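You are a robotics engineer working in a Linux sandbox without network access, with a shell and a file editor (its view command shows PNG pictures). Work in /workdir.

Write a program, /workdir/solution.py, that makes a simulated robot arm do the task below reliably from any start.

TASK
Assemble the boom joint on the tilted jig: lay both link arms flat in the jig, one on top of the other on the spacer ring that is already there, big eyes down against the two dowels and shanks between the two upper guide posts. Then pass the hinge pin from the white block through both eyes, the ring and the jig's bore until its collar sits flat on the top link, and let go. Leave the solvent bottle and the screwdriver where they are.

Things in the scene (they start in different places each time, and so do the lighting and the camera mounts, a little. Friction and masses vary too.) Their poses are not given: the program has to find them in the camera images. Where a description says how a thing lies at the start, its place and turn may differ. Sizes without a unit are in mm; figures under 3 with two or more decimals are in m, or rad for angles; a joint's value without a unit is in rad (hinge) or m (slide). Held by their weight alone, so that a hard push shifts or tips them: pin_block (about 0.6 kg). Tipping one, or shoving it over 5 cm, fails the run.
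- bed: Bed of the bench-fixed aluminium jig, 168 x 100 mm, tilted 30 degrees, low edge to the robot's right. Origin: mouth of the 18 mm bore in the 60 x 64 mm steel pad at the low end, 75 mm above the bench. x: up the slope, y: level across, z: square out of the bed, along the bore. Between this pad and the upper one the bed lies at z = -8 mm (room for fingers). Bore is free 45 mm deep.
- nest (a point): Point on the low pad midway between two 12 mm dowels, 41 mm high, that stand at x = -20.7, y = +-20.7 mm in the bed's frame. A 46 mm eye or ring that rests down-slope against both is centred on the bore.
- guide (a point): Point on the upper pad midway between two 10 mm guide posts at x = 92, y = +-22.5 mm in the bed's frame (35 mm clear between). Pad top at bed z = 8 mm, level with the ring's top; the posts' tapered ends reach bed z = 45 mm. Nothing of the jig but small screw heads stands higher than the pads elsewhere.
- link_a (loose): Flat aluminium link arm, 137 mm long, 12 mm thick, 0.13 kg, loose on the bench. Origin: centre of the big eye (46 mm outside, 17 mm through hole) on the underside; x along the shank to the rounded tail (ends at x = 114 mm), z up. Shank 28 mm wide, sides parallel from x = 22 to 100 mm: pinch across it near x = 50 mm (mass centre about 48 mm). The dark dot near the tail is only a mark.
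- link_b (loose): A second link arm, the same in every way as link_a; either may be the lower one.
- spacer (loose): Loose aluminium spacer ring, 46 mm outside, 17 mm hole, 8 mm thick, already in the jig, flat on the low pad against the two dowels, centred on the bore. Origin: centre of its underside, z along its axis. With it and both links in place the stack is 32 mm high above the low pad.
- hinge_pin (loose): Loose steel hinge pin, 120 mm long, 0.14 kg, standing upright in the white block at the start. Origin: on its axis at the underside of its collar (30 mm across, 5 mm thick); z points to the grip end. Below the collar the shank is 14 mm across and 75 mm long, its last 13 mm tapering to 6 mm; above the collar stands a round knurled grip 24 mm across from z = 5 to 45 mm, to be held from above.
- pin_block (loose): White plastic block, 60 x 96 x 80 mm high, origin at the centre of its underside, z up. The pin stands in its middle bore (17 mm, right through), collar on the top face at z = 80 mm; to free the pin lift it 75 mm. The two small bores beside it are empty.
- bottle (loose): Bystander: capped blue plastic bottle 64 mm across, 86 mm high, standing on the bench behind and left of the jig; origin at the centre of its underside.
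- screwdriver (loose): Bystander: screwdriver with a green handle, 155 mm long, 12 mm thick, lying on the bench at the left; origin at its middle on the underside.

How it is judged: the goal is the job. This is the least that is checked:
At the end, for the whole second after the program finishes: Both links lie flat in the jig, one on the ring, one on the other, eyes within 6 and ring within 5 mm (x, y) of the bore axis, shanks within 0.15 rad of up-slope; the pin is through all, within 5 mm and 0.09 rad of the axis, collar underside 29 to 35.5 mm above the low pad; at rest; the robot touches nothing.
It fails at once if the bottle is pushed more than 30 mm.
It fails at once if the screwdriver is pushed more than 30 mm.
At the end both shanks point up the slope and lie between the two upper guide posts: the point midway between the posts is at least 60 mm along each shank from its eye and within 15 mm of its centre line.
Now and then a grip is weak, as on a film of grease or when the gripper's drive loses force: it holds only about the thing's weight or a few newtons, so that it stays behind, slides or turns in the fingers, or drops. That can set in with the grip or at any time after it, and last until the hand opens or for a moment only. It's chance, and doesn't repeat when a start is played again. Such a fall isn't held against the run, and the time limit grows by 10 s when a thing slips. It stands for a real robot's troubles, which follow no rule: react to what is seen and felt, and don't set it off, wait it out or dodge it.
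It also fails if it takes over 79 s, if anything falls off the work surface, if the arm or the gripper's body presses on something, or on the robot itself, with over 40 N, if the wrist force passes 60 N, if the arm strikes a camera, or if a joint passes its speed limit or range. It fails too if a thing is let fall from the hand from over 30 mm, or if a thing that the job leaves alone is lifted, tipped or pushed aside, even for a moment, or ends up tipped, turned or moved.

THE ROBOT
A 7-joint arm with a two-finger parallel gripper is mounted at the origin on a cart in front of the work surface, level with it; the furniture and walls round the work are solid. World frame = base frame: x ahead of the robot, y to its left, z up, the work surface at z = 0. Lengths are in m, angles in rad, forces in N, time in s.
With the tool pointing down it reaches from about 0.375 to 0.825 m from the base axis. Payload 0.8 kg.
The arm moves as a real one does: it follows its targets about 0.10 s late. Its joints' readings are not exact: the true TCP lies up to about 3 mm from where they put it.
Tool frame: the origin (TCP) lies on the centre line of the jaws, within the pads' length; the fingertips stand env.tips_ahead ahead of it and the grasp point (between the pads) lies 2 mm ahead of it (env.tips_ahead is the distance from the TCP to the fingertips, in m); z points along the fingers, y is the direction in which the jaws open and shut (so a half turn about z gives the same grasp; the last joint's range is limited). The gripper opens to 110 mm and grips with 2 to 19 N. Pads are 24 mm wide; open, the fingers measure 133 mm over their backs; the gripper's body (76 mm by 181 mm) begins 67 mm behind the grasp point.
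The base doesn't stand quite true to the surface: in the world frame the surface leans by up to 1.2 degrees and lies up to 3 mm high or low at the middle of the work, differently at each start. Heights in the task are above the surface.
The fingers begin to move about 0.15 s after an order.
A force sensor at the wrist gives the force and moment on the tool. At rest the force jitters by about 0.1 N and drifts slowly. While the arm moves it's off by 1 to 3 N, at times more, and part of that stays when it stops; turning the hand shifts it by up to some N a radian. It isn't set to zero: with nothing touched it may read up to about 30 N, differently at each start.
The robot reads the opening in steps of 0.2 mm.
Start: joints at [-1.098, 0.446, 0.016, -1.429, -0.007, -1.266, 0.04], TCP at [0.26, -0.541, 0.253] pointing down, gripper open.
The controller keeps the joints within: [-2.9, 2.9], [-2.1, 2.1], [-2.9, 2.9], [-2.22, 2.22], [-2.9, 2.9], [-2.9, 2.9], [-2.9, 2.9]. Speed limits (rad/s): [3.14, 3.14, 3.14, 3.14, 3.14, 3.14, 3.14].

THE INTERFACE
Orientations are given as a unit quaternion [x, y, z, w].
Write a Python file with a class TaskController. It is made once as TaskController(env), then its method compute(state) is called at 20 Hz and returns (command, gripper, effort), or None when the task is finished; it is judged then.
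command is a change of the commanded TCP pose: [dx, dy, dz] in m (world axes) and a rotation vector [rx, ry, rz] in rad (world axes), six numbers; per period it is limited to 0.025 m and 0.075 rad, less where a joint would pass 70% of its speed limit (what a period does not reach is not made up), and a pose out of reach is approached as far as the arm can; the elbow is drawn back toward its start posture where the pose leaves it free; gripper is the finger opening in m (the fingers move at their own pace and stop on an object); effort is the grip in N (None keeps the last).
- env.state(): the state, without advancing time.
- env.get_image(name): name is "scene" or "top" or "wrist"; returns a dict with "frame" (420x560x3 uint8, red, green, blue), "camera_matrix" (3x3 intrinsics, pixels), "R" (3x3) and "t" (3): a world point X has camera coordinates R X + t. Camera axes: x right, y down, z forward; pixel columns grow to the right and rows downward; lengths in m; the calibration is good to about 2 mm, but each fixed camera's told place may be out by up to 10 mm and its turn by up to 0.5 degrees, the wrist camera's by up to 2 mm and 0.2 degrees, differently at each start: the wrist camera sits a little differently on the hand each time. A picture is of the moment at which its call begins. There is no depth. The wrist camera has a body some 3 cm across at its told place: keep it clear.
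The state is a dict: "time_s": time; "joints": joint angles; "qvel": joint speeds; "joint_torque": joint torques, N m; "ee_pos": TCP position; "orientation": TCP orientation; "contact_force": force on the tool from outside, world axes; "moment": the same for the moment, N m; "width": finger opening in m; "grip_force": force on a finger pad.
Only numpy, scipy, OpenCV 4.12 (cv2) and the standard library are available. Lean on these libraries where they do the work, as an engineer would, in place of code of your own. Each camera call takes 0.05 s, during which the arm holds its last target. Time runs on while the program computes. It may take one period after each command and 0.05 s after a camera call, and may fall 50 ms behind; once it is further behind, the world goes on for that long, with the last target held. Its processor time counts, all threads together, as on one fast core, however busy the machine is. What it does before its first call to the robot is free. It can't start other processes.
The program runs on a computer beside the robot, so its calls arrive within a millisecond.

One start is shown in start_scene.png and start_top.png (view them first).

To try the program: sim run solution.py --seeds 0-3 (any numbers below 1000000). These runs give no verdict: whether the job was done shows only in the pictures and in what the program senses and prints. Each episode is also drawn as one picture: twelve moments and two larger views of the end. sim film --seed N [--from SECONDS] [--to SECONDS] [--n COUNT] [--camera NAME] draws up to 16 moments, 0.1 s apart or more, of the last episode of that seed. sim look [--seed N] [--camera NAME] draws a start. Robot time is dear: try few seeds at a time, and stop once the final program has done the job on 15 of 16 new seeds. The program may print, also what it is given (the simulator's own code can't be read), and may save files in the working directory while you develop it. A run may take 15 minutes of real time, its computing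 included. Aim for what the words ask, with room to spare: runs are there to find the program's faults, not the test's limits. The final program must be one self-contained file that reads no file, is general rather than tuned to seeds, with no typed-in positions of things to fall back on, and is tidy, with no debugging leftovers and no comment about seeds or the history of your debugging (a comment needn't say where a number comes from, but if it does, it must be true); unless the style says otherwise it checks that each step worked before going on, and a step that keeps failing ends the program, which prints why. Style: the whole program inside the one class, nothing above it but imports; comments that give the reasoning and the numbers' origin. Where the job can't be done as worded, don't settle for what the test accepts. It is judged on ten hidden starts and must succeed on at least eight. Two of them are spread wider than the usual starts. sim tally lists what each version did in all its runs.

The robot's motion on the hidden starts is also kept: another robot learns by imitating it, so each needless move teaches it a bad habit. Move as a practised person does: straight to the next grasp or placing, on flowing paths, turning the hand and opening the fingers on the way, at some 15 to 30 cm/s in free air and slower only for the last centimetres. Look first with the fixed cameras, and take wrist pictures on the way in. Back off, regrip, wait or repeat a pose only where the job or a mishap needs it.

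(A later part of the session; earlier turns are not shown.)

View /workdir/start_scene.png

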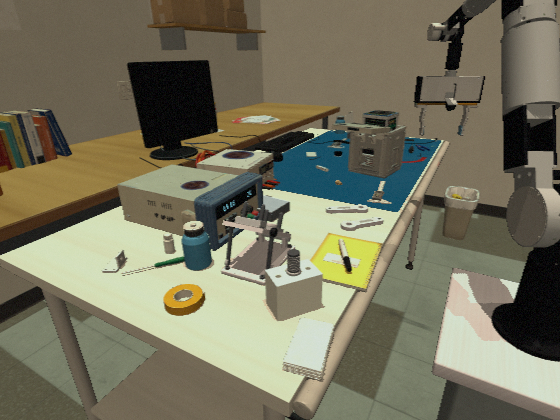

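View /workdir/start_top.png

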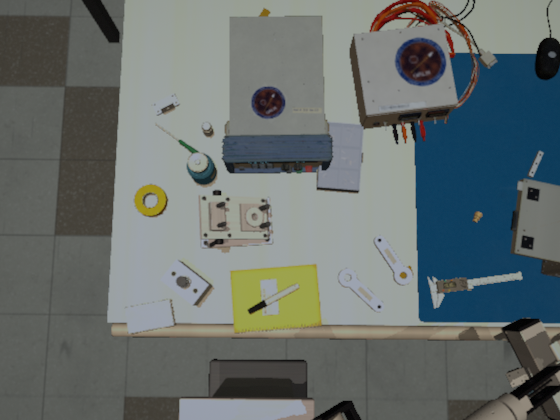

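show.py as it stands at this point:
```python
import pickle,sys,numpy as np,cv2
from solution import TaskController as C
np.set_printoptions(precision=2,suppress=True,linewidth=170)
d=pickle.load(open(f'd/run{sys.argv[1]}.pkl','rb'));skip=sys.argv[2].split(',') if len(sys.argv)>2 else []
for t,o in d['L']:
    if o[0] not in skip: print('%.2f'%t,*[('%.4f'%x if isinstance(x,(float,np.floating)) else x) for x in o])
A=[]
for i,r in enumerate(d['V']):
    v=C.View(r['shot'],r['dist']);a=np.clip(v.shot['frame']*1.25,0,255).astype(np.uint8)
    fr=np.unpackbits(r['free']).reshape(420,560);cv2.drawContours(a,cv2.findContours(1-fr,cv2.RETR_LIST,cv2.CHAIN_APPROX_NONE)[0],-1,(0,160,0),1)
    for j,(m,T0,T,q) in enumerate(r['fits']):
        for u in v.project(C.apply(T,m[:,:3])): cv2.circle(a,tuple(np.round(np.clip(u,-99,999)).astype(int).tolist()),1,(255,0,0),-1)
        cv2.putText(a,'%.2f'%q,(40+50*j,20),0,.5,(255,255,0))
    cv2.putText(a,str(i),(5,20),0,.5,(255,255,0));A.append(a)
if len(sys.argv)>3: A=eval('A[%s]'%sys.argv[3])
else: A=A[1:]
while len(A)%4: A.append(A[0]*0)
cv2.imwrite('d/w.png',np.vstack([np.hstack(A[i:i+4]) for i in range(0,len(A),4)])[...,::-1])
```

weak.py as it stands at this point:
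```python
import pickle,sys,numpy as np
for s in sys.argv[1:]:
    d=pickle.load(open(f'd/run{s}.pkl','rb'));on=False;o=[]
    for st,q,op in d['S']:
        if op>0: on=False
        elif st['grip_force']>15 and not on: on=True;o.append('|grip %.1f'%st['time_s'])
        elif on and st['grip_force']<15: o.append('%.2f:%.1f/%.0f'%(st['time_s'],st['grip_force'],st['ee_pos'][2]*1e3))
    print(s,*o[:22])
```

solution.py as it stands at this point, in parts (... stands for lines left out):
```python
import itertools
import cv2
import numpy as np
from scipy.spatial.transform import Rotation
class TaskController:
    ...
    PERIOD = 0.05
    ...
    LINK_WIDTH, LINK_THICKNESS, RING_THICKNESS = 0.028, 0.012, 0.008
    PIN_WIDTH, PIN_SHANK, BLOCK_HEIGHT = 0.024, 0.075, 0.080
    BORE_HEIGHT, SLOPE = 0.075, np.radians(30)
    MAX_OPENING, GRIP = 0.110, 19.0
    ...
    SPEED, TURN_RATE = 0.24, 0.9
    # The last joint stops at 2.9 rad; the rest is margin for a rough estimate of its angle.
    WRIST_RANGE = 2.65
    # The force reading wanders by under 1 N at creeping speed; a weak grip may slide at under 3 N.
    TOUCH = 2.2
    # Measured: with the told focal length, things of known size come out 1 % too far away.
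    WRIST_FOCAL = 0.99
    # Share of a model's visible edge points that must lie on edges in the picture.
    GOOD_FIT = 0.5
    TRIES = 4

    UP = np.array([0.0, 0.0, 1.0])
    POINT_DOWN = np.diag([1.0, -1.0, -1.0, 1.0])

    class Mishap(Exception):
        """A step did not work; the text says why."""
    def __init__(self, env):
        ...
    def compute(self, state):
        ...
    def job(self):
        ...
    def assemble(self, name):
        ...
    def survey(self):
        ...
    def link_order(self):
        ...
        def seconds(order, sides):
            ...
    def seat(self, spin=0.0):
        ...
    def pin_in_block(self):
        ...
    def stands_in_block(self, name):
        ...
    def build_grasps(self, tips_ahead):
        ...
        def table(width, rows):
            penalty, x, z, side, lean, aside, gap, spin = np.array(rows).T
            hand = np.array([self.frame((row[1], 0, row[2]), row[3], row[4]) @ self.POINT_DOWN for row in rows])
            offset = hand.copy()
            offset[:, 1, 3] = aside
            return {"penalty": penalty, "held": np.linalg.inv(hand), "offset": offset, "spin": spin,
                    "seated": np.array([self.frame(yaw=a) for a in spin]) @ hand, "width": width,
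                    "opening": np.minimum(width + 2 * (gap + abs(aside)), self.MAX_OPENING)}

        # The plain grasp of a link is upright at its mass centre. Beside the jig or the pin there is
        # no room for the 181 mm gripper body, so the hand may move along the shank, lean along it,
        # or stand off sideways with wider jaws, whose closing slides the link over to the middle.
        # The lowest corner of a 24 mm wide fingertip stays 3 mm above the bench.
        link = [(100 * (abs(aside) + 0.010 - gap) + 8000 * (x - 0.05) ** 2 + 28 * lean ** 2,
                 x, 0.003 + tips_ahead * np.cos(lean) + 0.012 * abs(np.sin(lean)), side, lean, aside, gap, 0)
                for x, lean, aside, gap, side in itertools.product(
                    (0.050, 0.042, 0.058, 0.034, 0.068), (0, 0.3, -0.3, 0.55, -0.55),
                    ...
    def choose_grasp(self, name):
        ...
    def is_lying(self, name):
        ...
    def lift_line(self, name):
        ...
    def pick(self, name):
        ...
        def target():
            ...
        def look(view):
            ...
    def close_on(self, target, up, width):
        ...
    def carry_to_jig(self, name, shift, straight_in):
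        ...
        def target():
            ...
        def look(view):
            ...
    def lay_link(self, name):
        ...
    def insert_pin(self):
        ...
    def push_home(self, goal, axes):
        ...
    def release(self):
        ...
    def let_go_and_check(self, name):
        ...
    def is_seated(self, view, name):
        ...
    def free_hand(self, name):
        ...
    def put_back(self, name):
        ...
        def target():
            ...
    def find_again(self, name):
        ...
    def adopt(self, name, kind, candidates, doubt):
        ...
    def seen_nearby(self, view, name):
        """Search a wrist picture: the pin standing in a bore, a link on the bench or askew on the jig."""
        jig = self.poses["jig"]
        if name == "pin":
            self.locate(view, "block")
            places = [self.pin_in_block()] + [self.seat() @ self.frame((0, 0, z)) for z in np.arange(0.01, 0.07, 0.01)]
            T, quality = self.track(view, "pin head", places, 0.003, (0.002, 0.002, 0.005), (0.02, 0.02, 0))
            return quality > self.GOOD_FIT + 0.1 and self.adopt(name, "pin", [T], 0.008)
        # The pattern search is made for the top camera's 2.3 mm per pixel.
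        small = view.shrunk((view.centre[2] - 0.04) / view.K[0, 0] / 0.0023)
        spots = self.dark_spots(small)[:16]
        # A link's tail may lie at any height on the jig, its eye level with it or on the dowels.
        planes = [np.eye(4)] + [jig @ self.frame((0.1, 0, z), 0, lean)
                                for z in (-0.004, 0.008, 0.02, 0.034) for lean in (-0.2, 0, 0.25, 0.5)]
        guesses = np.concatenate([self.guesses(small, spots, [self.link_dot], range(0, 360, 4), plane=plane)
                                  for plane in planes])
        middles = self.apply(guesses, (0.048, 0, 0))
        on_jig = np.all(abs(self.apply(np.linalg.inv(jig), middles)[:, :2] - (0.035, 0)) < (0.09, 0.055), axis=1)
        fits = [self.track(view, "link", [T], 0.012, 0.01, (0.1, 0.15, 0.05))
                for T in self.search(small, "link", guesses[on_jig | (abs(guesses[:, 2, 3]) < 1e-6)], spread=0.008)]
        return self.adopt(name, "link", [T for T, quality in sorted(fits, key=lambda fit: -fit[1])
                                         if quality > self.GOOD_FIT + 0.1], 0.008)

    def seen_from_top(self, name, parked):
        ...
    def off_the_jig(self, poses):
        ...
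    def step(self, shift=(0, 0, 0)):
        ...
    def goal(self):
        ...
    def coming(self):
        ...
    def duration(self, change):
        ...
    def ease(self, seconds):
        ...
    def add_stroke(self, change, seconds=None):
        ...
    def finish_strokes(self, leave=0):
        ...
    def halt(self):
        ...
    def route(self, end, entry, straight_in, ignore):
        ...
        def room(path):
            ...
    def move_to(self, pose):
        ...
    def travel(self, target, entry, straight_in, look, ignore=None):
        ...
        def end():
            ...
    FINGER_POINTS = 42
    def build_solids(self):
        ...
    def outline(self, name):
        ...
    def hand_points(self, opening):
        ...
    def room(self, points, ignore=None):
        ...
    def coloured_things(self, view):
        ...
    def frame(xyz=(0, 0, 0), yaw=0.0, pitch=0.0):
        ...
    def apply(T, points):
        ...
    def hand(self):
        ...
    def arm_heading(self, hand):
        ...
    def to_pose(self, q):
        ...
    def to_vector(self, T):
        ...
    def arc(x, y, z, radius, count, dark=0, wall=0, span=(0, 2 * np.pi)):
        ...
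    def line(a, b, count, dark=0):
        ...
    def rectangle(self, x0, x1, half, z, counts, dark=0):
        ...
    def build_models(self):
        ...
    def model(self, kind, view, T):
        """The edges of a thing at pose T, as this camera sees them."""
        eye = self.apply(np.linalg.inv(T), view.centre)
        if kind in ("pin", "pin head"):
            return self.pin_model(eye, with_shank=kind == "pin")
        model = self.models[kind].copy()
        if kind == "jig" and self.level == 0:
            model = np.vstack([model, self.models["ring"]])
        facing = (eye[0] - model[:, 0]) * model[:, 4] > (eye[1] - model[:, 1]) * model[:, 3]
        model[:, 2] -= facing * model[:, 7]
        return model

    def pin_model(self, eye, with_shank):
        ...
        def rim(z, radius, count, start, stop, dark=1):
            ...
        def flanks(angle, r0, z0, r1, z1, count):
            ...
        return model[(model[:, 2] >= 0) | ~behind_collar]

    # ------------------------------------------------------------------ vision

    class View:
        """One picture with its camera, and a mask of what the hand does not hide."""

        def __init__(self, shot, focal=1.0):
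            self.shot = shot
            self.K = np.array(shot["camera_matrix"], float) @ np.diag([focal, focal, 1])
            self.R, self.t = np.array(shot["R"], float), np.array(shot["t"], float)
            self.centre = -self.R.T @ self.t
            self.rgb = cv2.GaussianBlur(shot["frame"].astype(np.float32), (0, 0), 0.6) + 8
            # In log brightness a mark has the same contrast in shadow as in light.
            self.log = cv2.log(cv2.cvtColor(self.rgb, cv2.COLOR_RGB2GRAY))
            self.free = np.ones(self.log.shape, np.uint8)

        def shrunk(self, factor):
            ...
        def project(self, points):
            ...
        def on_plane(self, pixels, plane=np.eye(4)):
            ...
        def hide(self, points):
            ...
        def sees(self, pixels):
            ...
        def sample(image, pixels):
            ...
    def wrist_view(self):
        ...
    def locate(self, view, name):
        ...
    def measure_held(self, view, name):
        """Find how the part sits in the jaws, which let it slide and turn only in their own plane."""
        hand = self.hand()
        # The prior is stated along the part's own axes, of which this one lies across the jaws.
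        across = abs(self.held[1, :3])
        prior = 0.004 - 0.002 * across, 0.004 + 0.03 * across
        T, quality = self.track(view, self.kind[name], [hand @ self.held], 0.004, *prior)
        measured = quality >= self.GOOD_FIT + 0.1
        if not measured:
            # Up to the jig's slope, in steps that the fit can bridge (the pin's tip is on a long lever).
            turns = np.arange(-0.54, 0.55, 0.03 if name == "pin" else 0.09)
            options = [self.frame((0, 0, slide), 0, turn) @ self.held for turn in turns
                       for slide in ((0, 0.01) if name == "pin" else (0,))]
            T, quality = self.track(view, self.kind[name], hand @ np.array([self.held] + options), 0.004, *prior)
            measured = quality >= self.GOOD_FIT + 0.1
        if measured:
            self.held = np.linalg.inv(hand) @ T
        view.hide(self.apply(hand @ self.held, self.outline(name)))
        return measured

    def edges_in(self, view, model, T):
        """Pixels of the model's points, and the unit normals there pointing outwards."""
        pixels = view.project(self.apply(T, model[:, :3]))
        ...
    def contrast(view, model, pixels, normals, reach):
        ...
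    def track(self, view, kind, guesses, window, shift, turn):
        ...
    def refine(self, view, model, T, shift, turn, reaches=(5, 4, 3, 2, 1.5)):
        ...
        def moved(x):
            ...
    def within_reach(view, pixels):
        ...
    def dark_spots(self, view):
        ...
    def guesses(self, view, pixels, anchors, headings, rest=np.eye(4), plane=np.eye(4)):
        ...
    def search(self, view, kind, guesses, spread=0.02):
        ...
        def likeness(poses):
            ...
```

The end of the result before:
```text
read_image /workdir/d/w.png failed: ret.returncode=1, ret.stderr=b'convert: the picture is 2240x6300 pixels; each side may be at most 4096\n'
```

```bash
cd /workdir; python3 show.py 11 none 8:16 >/dev/null; for s in $(seq 0 11); do python3 show.py $s | awk -v s=$s '$2=="track"{q[$4]=q[$4]" "sprintf("%.2f",$5)} END{for(k in q) if(k!="pin") print s,k,q[k]}'; done
```

```text
0 block  0.49 0.50 0.72 0.76
0 link  0.94 0.95 0.92 0.88 0.92 0.92 0.94 0.97 0.95 0.89 0.85 0.86 0.93 0.94
0 jig  0.81 0.85 0.87 0.76 0.58 0.84 0.83 0.84 0.69 0.58 0.70 0.70
1 block  0.65 0.58 0.69
1 link  0.89 0.87 0.91 0.85 0.84 0.85 0.95 0.82 0.78 0.83 0.89 0.91 0.82 0.87
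1 jig  0.81 0.75 0.75 0.72 0.73 0.90 0.91 0.78 0.77 0.67 0.76 0.72 0.78
2 block  0.67 0.57 0.57 0.54
2 link  0.88 0.79 0.86 0.89 0.85 0.90 0.90 0.74 0.77 0.86 0.88 0.91 0.93 0.90
2 jig  0.64 0.78 0.76 0.60 0.55 0.71 0.84 0.71 0.62 0.67 0.68 0.69 0.70
3 block  0.42 0.45 0.54 0.51 0.00 0.00 0.00 0.00
3 link  0.90 0.84 0.80 0.88 0.92 0.92 0.91 0.81 0.89 0.89 0.84 0.90 0.90 0.94
3 jig  0.79 0.80 0.79 0.64 0.00 0.00 0.73 0.79 0.79 0.66 0.64 0.67 0.70 0.64 0.72
4 block  0.92 0.61 0.53 0.55 0.38 0.40
4 link  0.85 0.87 0.88 0.89 0.88 0.89 0.91 0.98 0.86 0.87 0.86 0.84 0.88 0.91
4 jig  0.69 0.83 0.85 0.77 0.54 0.81 0.85 0.79 0.70 0.70 0.71 0.72 0.71 0.77 0.76 0.71 0.78 0.82
5 block  0.68 0.69 0.68
5 link  0.86 0.81 0.83 0.90 0.95 0.94 0.93 0.83 0.85 0.84 0.88 0.86 0.87 0.91
5 jig  0.65 0.76 0.73 0.67 0.70 0.85 0.86 0.85 0.82 0.76 0.77 0.75
6 block  0.59 0.62 0.65 0.10 0.16 0.00 0.00 0.00 0.00 0.00 0.00
6 link  0.88 0.88 0.87 0.90 0.89 0.94 0.91 0.82 0.88 0.83 0.85 0.87 0.88 0.88
6 jig  0.81 0.86 0.80 0.73 0.71 0.76 0.86 0.77 0.70 0.67 0.72 0.75 0.71 0.73 0.71 0.80 0.79 0.75 0.68 0.72
7 block  0.00 0.00 0.70 0.63 0.52
7 link  0.83 0.87 0.91 0.89 0.90 0.92 0.93 0.86 0.91 0.86 0.90 0.87 0.95 0.94
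7 jig  0.78 0.79 0.77 0.69 0.64 0.74 0.72 0.74 0.83 0.57 0.71 0.67 0.69
8 block  0.67 0.63 0.69
8 link  0.84 0.92 0.93 0.91 0.92 0.92 0.90 0.95 0.94 0.87 0.91 0.89 0.89 0.93
8 jig  0.77 0.78 0.81 0.72 0.62 0.84 0.85 0.82 0.59 0.54 0.67 0.70
9 block  0.67 0.57 0.67 0.43 0.45 0.00 0.17 0.00 0.00 0.00 0.00 0.00 0.00
9 link  0.86 0.82 0.82 0.82 0.90 0.94 0.90 0.82 0.84 0.78 0.85 0.86 0.86 0.88
9 jig  0.69 0.79 0.77 0.67 0.59 0.85 0.85 0.78 0.58 0.60 0.64 0.75 0.72 0.75
10 block  0.62 0.72 0.69
10 link  0.84 0.90 0.93 0.87 0.92 0.94 0.92 0.85 0.89 0.84 0.86 0.89 0.88 0.95
10 jig  0.71 0.86 0.83 0.74 0.49 0.49 0.80 0.81 0.82 0.71 0.68 0.72 0.70
11 block  0.62 0.49 0.50 0.71 0.39 0.50 0.00 0.00 0.00 0.00 0.00 0.00
11 link  0.57 0.60 0.76 0.89 0.92 0.89 0.87 0.49 0.48 0.52 0.73 0.58 0.63 0.68 0.94 0.92 0.85 0.62 0.85 0.84 0.78 0.91 0.90 0.87 0.77
11 jig  0.47 0.48 0.70 0.60 0.39 0.51 0.45 0.48 0.73 0.82 0.48 0.54 0.78 0.74 0.67 0.46 0.55 0.39 0.42 0.67 0.72 0.71 0.77 0.45 0.43 0.43 0.44 0.55
```

```bash
cd /workdir; cp d/w.png d/w1.png; python3 show.py 3 none 14:18 >/dev/null; python3 -c "
import cv2,numpy as np
cv2.imwrite('d/w.png',np.vstack([cv2.imread('d/w1.png'),cv2.imread('d/w.png')]))"
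```

View /workdir/d/w.png

```text
read_image /workdir/d/w.png failed: ret.returncode=1, ret.stderr=b'convert: the picture is 2240x6720 pixels; each side may be at most 4096\n'
```

```bash
cd /workdir; python3 show.py 11 none 8:16 >/dev/null; cp d/w.png d/w1.png; python3 show.py 3 none 14:18 >/dev/null; python3 -c "
import cv2,numpy as np
cv2.imwrite('d/w.png',np.vstack([cv2.imread('d/w1.png'),cv2.imread('d/w.png')]))"
```

View /workdir/d/w.png

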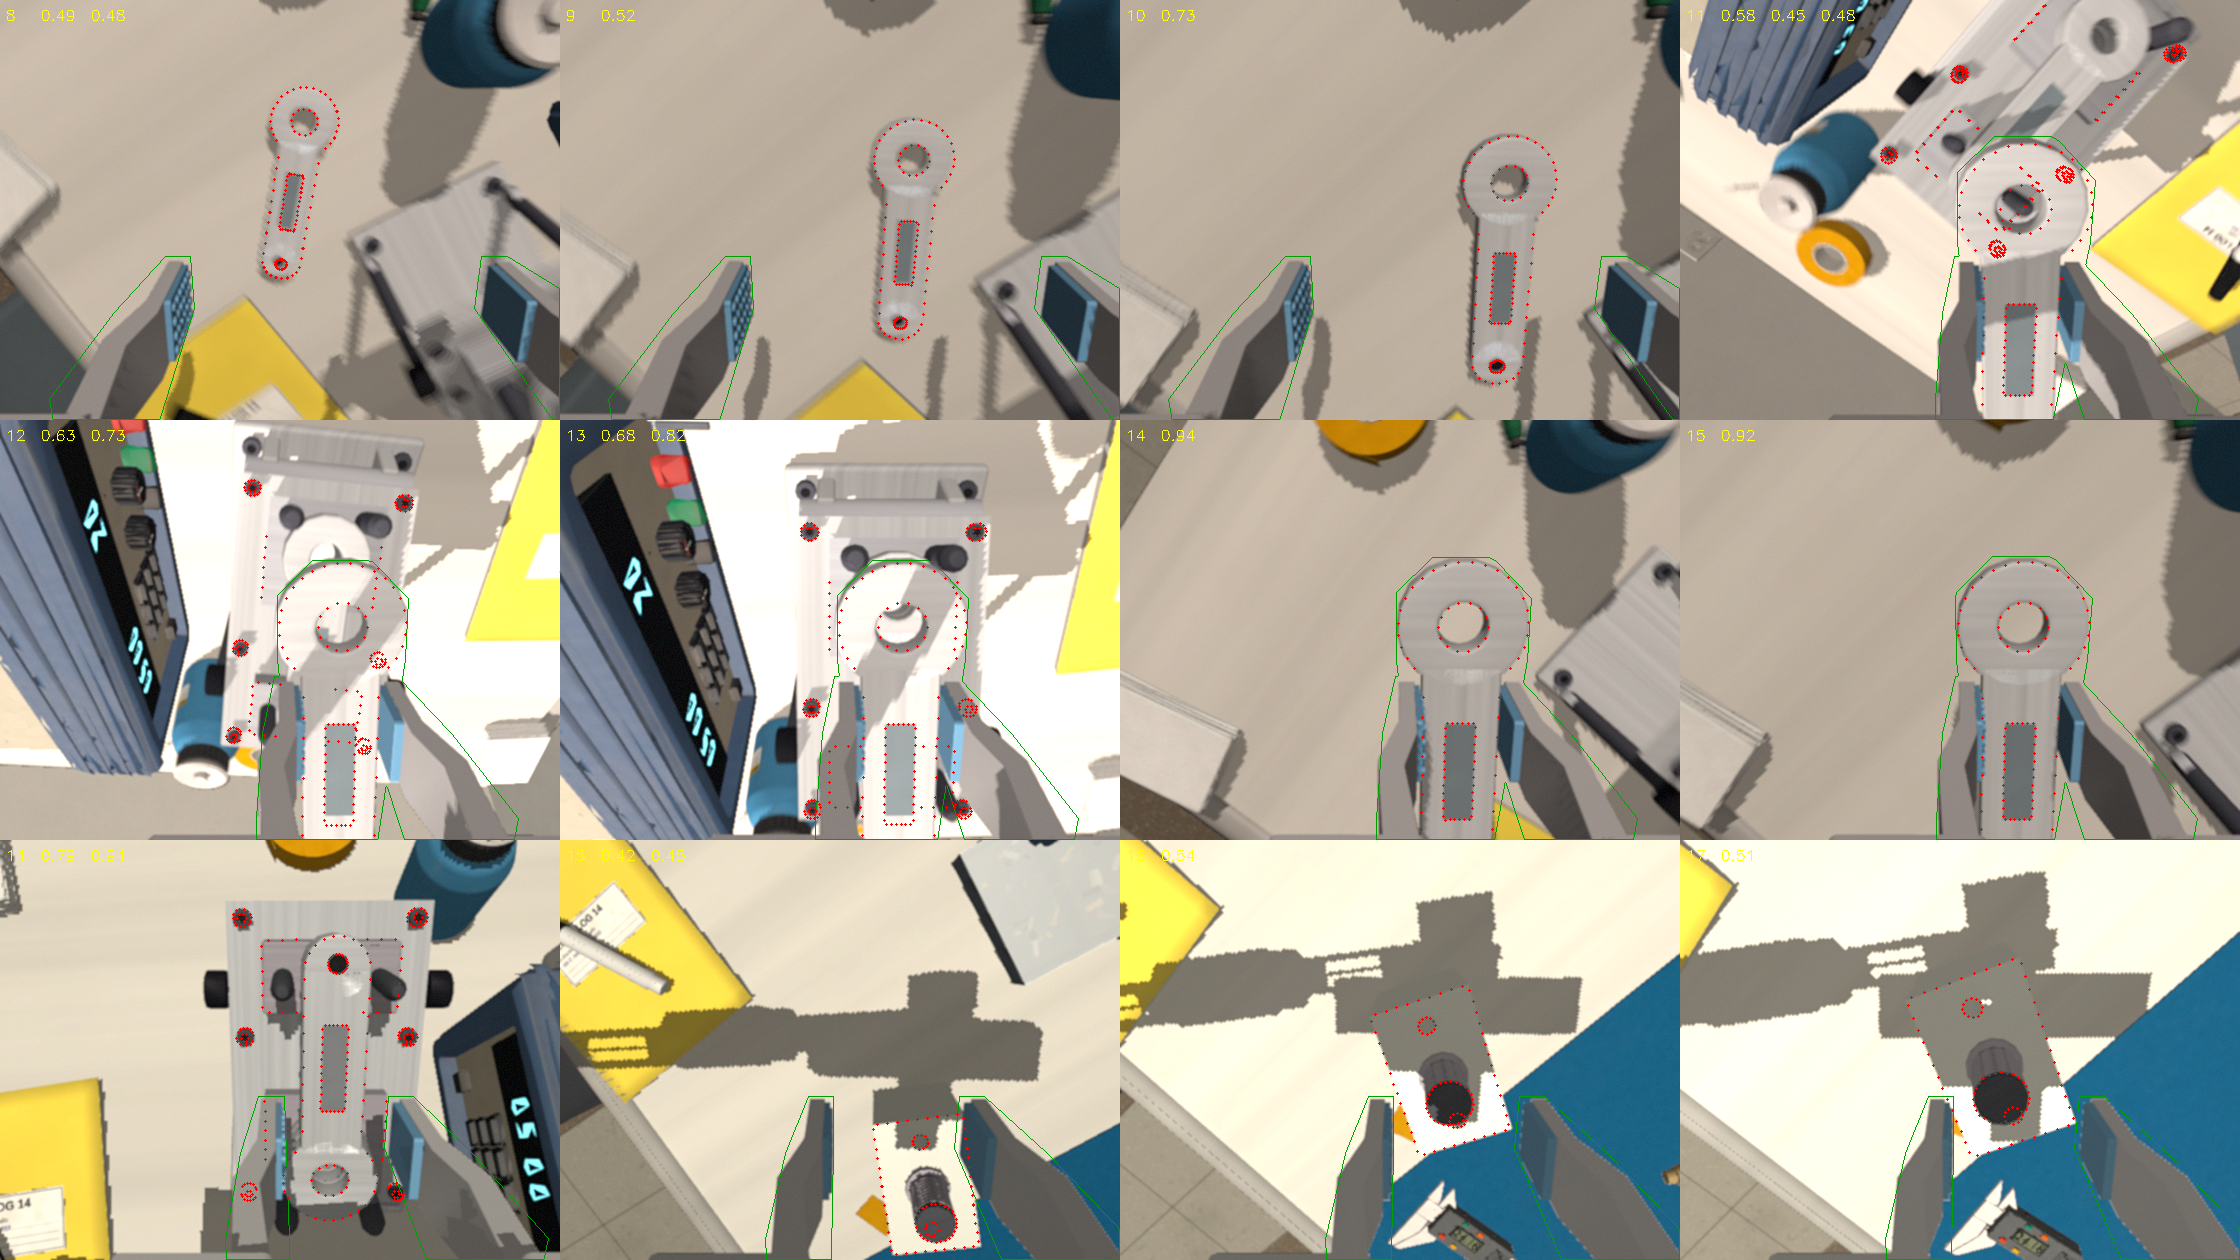

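```bash
cd /workdir; python3 - <<'E'
s=open('solution.py').read()
s=s.replace('''        facing = (eye[0]''','''        if kind == "block":  # the pin hides what lies behind it
            sight = eye - model[:, :3]
            hidden = [np.linalg.norm((model[:, :3] + sight * rise / sight[:, 2:])[:, :2], axis=1) < 0.013
                      for rise in (0.015, 0.03, 0.045)]
            model = model[(model[:, 2] > 0.1) | ~np.any(hidden, axis=0)]
        facing = (eye[0]''')
s=s.replace("def __init__(self, shot, focal=1.0):","def __init__(self, shot, focal=1.0, smoothing=0.6):").replace("(0, 0), 0.6) + 8","(0, 0), smoothing) + 8")
i=s.index("        measured = quality >= self.GOOD_FIT + 0.1\n        if not");j=s.index("        if measured:")
s=s[:i]+'''        measured = quality >= self.GOOD_FIT
        if quality < self.SURE_FIT:
            # Up to the jig's slope, in steps that the fit can bridge (the pin's tip is on a long lever).
            turns = np.array([0.04, 0.08, 0.12, 0.16, 0.21, 0.26, 0.33, 0.42, 0.52])
            options = [self.frame((0, 0, slide), 0, turn) @ self.held for turn in (0, *turns, *-turns)
                       for slide in ((0, 0.01) if name == "pin" else (0,))]
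            slipped, better = self.track(view, self.kind[name], hand @ np.array(options), 0.004, *prior)
            if better > max(quality + 0.08, self.SURE_FIT):
                T, measured = slipped, True
'''+s[j:]
s=s.replace('''    GOOD_FIT = 0.5
''','''    # The first is enough to confirm what is expected, the second to believe something unexpected.
    GOOD_FIT, SURE_FIT = 0.5, 0.67
''')
s=s.replace("self.GOOD_FIT + 0.1","self.SURE_FIT").replace("8000 * (x","20000 * (x").replace("0.034, 0.068)","0.034, 0.066)")
open('solution.py','w').write(s)
E
cat > tq.py <<'E'
import pickle,sys,numpy as np,cv2,types,time
from solution import TaskController as C
np.set_printoptions(precision=2,suppress=True,linewidth=170)
st=pickle.load(open('d/s0.pkl','rb'))['state'];c=C(types.SimpleNamespace(state=lambda:st,tips_ahead=.014));rng=np.random.default_rng(0)
D={s:pickle.load(open(f'd/run{s}.pkl','rb')) for s in range(12)}
for sm in (.6,1.0,1.4):
    Q={}
    for s,d in D.items():
        for i,r in enumerate(d['V'][1:21],1):
            if r['dist']==1: continue
            v=C.View(r['shot'],r['dist'],sm);v.free=np.unpackbits(r['free']).reshape(420,560);c.level=0 if i<8 else 1
            for m,k,T,q in r['fits'][-1:]:
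                if k not in('link','jig','block') or q<.4: continue
                T2,q2=c.track(v,k,[c.frame(rng.normal(0,.002,3))@T],.008,.004,(.008,.008,.03));_,q3=c.track(v,k,[c.frame((.03,.025,0))@T],.008,.004,(.008,.008,.03))
                Q.setdefault(k,[]).append((q2,np.linalg.norm((T2-T)[:3,3])*1e3,q3))
    for k,q in Q.items(): q=np.array(q);print(sm,k,'q',np.percentile(q[:,0],[0,3,10,50]),'dev',np.percentile(q[:,1],[50,90,100]),'false',np.percentile(q[:,2],[50,90,100]))
E
OMP_NUM_THREADS=1 python3 tq.py
```

```text
0.6 link q [0.   0.54 0.76 0.87] dev [0.16 0.74 4.23] false [0.14 0.21 0.32]
0.6 jig q [0.47 0.53 0.6  0.75] dev [0.13 0.56 2.77] false [0.1  0.17 0.25]
0.6 block q [0.63 0.64 0.68 0.84] dev [1.1  2.1  4.11] false [0.12 0.17 0.22]
1.0 link q [0.   0.43 0.74 0.84] dev [0.17 1.15 3.6 ] false [0.13 0.2  0.31]
1.0 jig q [0.38 0.49 0.56 0.68] dev [0.23 0.8  2.1 ] false [0.1  0.15 0.17]
1.0 block q [0.62 0.64 0.66 0.84] dev [1.28 2.37 3.55] false [0.1  0.14 0.17]
1.4 link q [0.   0.42 0.71 0.81] dev [0.25 1.56 4.99] false [0.12 0.19 0.31]
1.4 jig q [0.41 0.44 0.51 0.63] dev [0.38 1.14 3.35] false [0.09 0.15 0.19]
1.4 block q [0.48 0.56 0.65 0.82] dev [0.83 2.29 3.56] false [0.1  0.14 0.16]
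```

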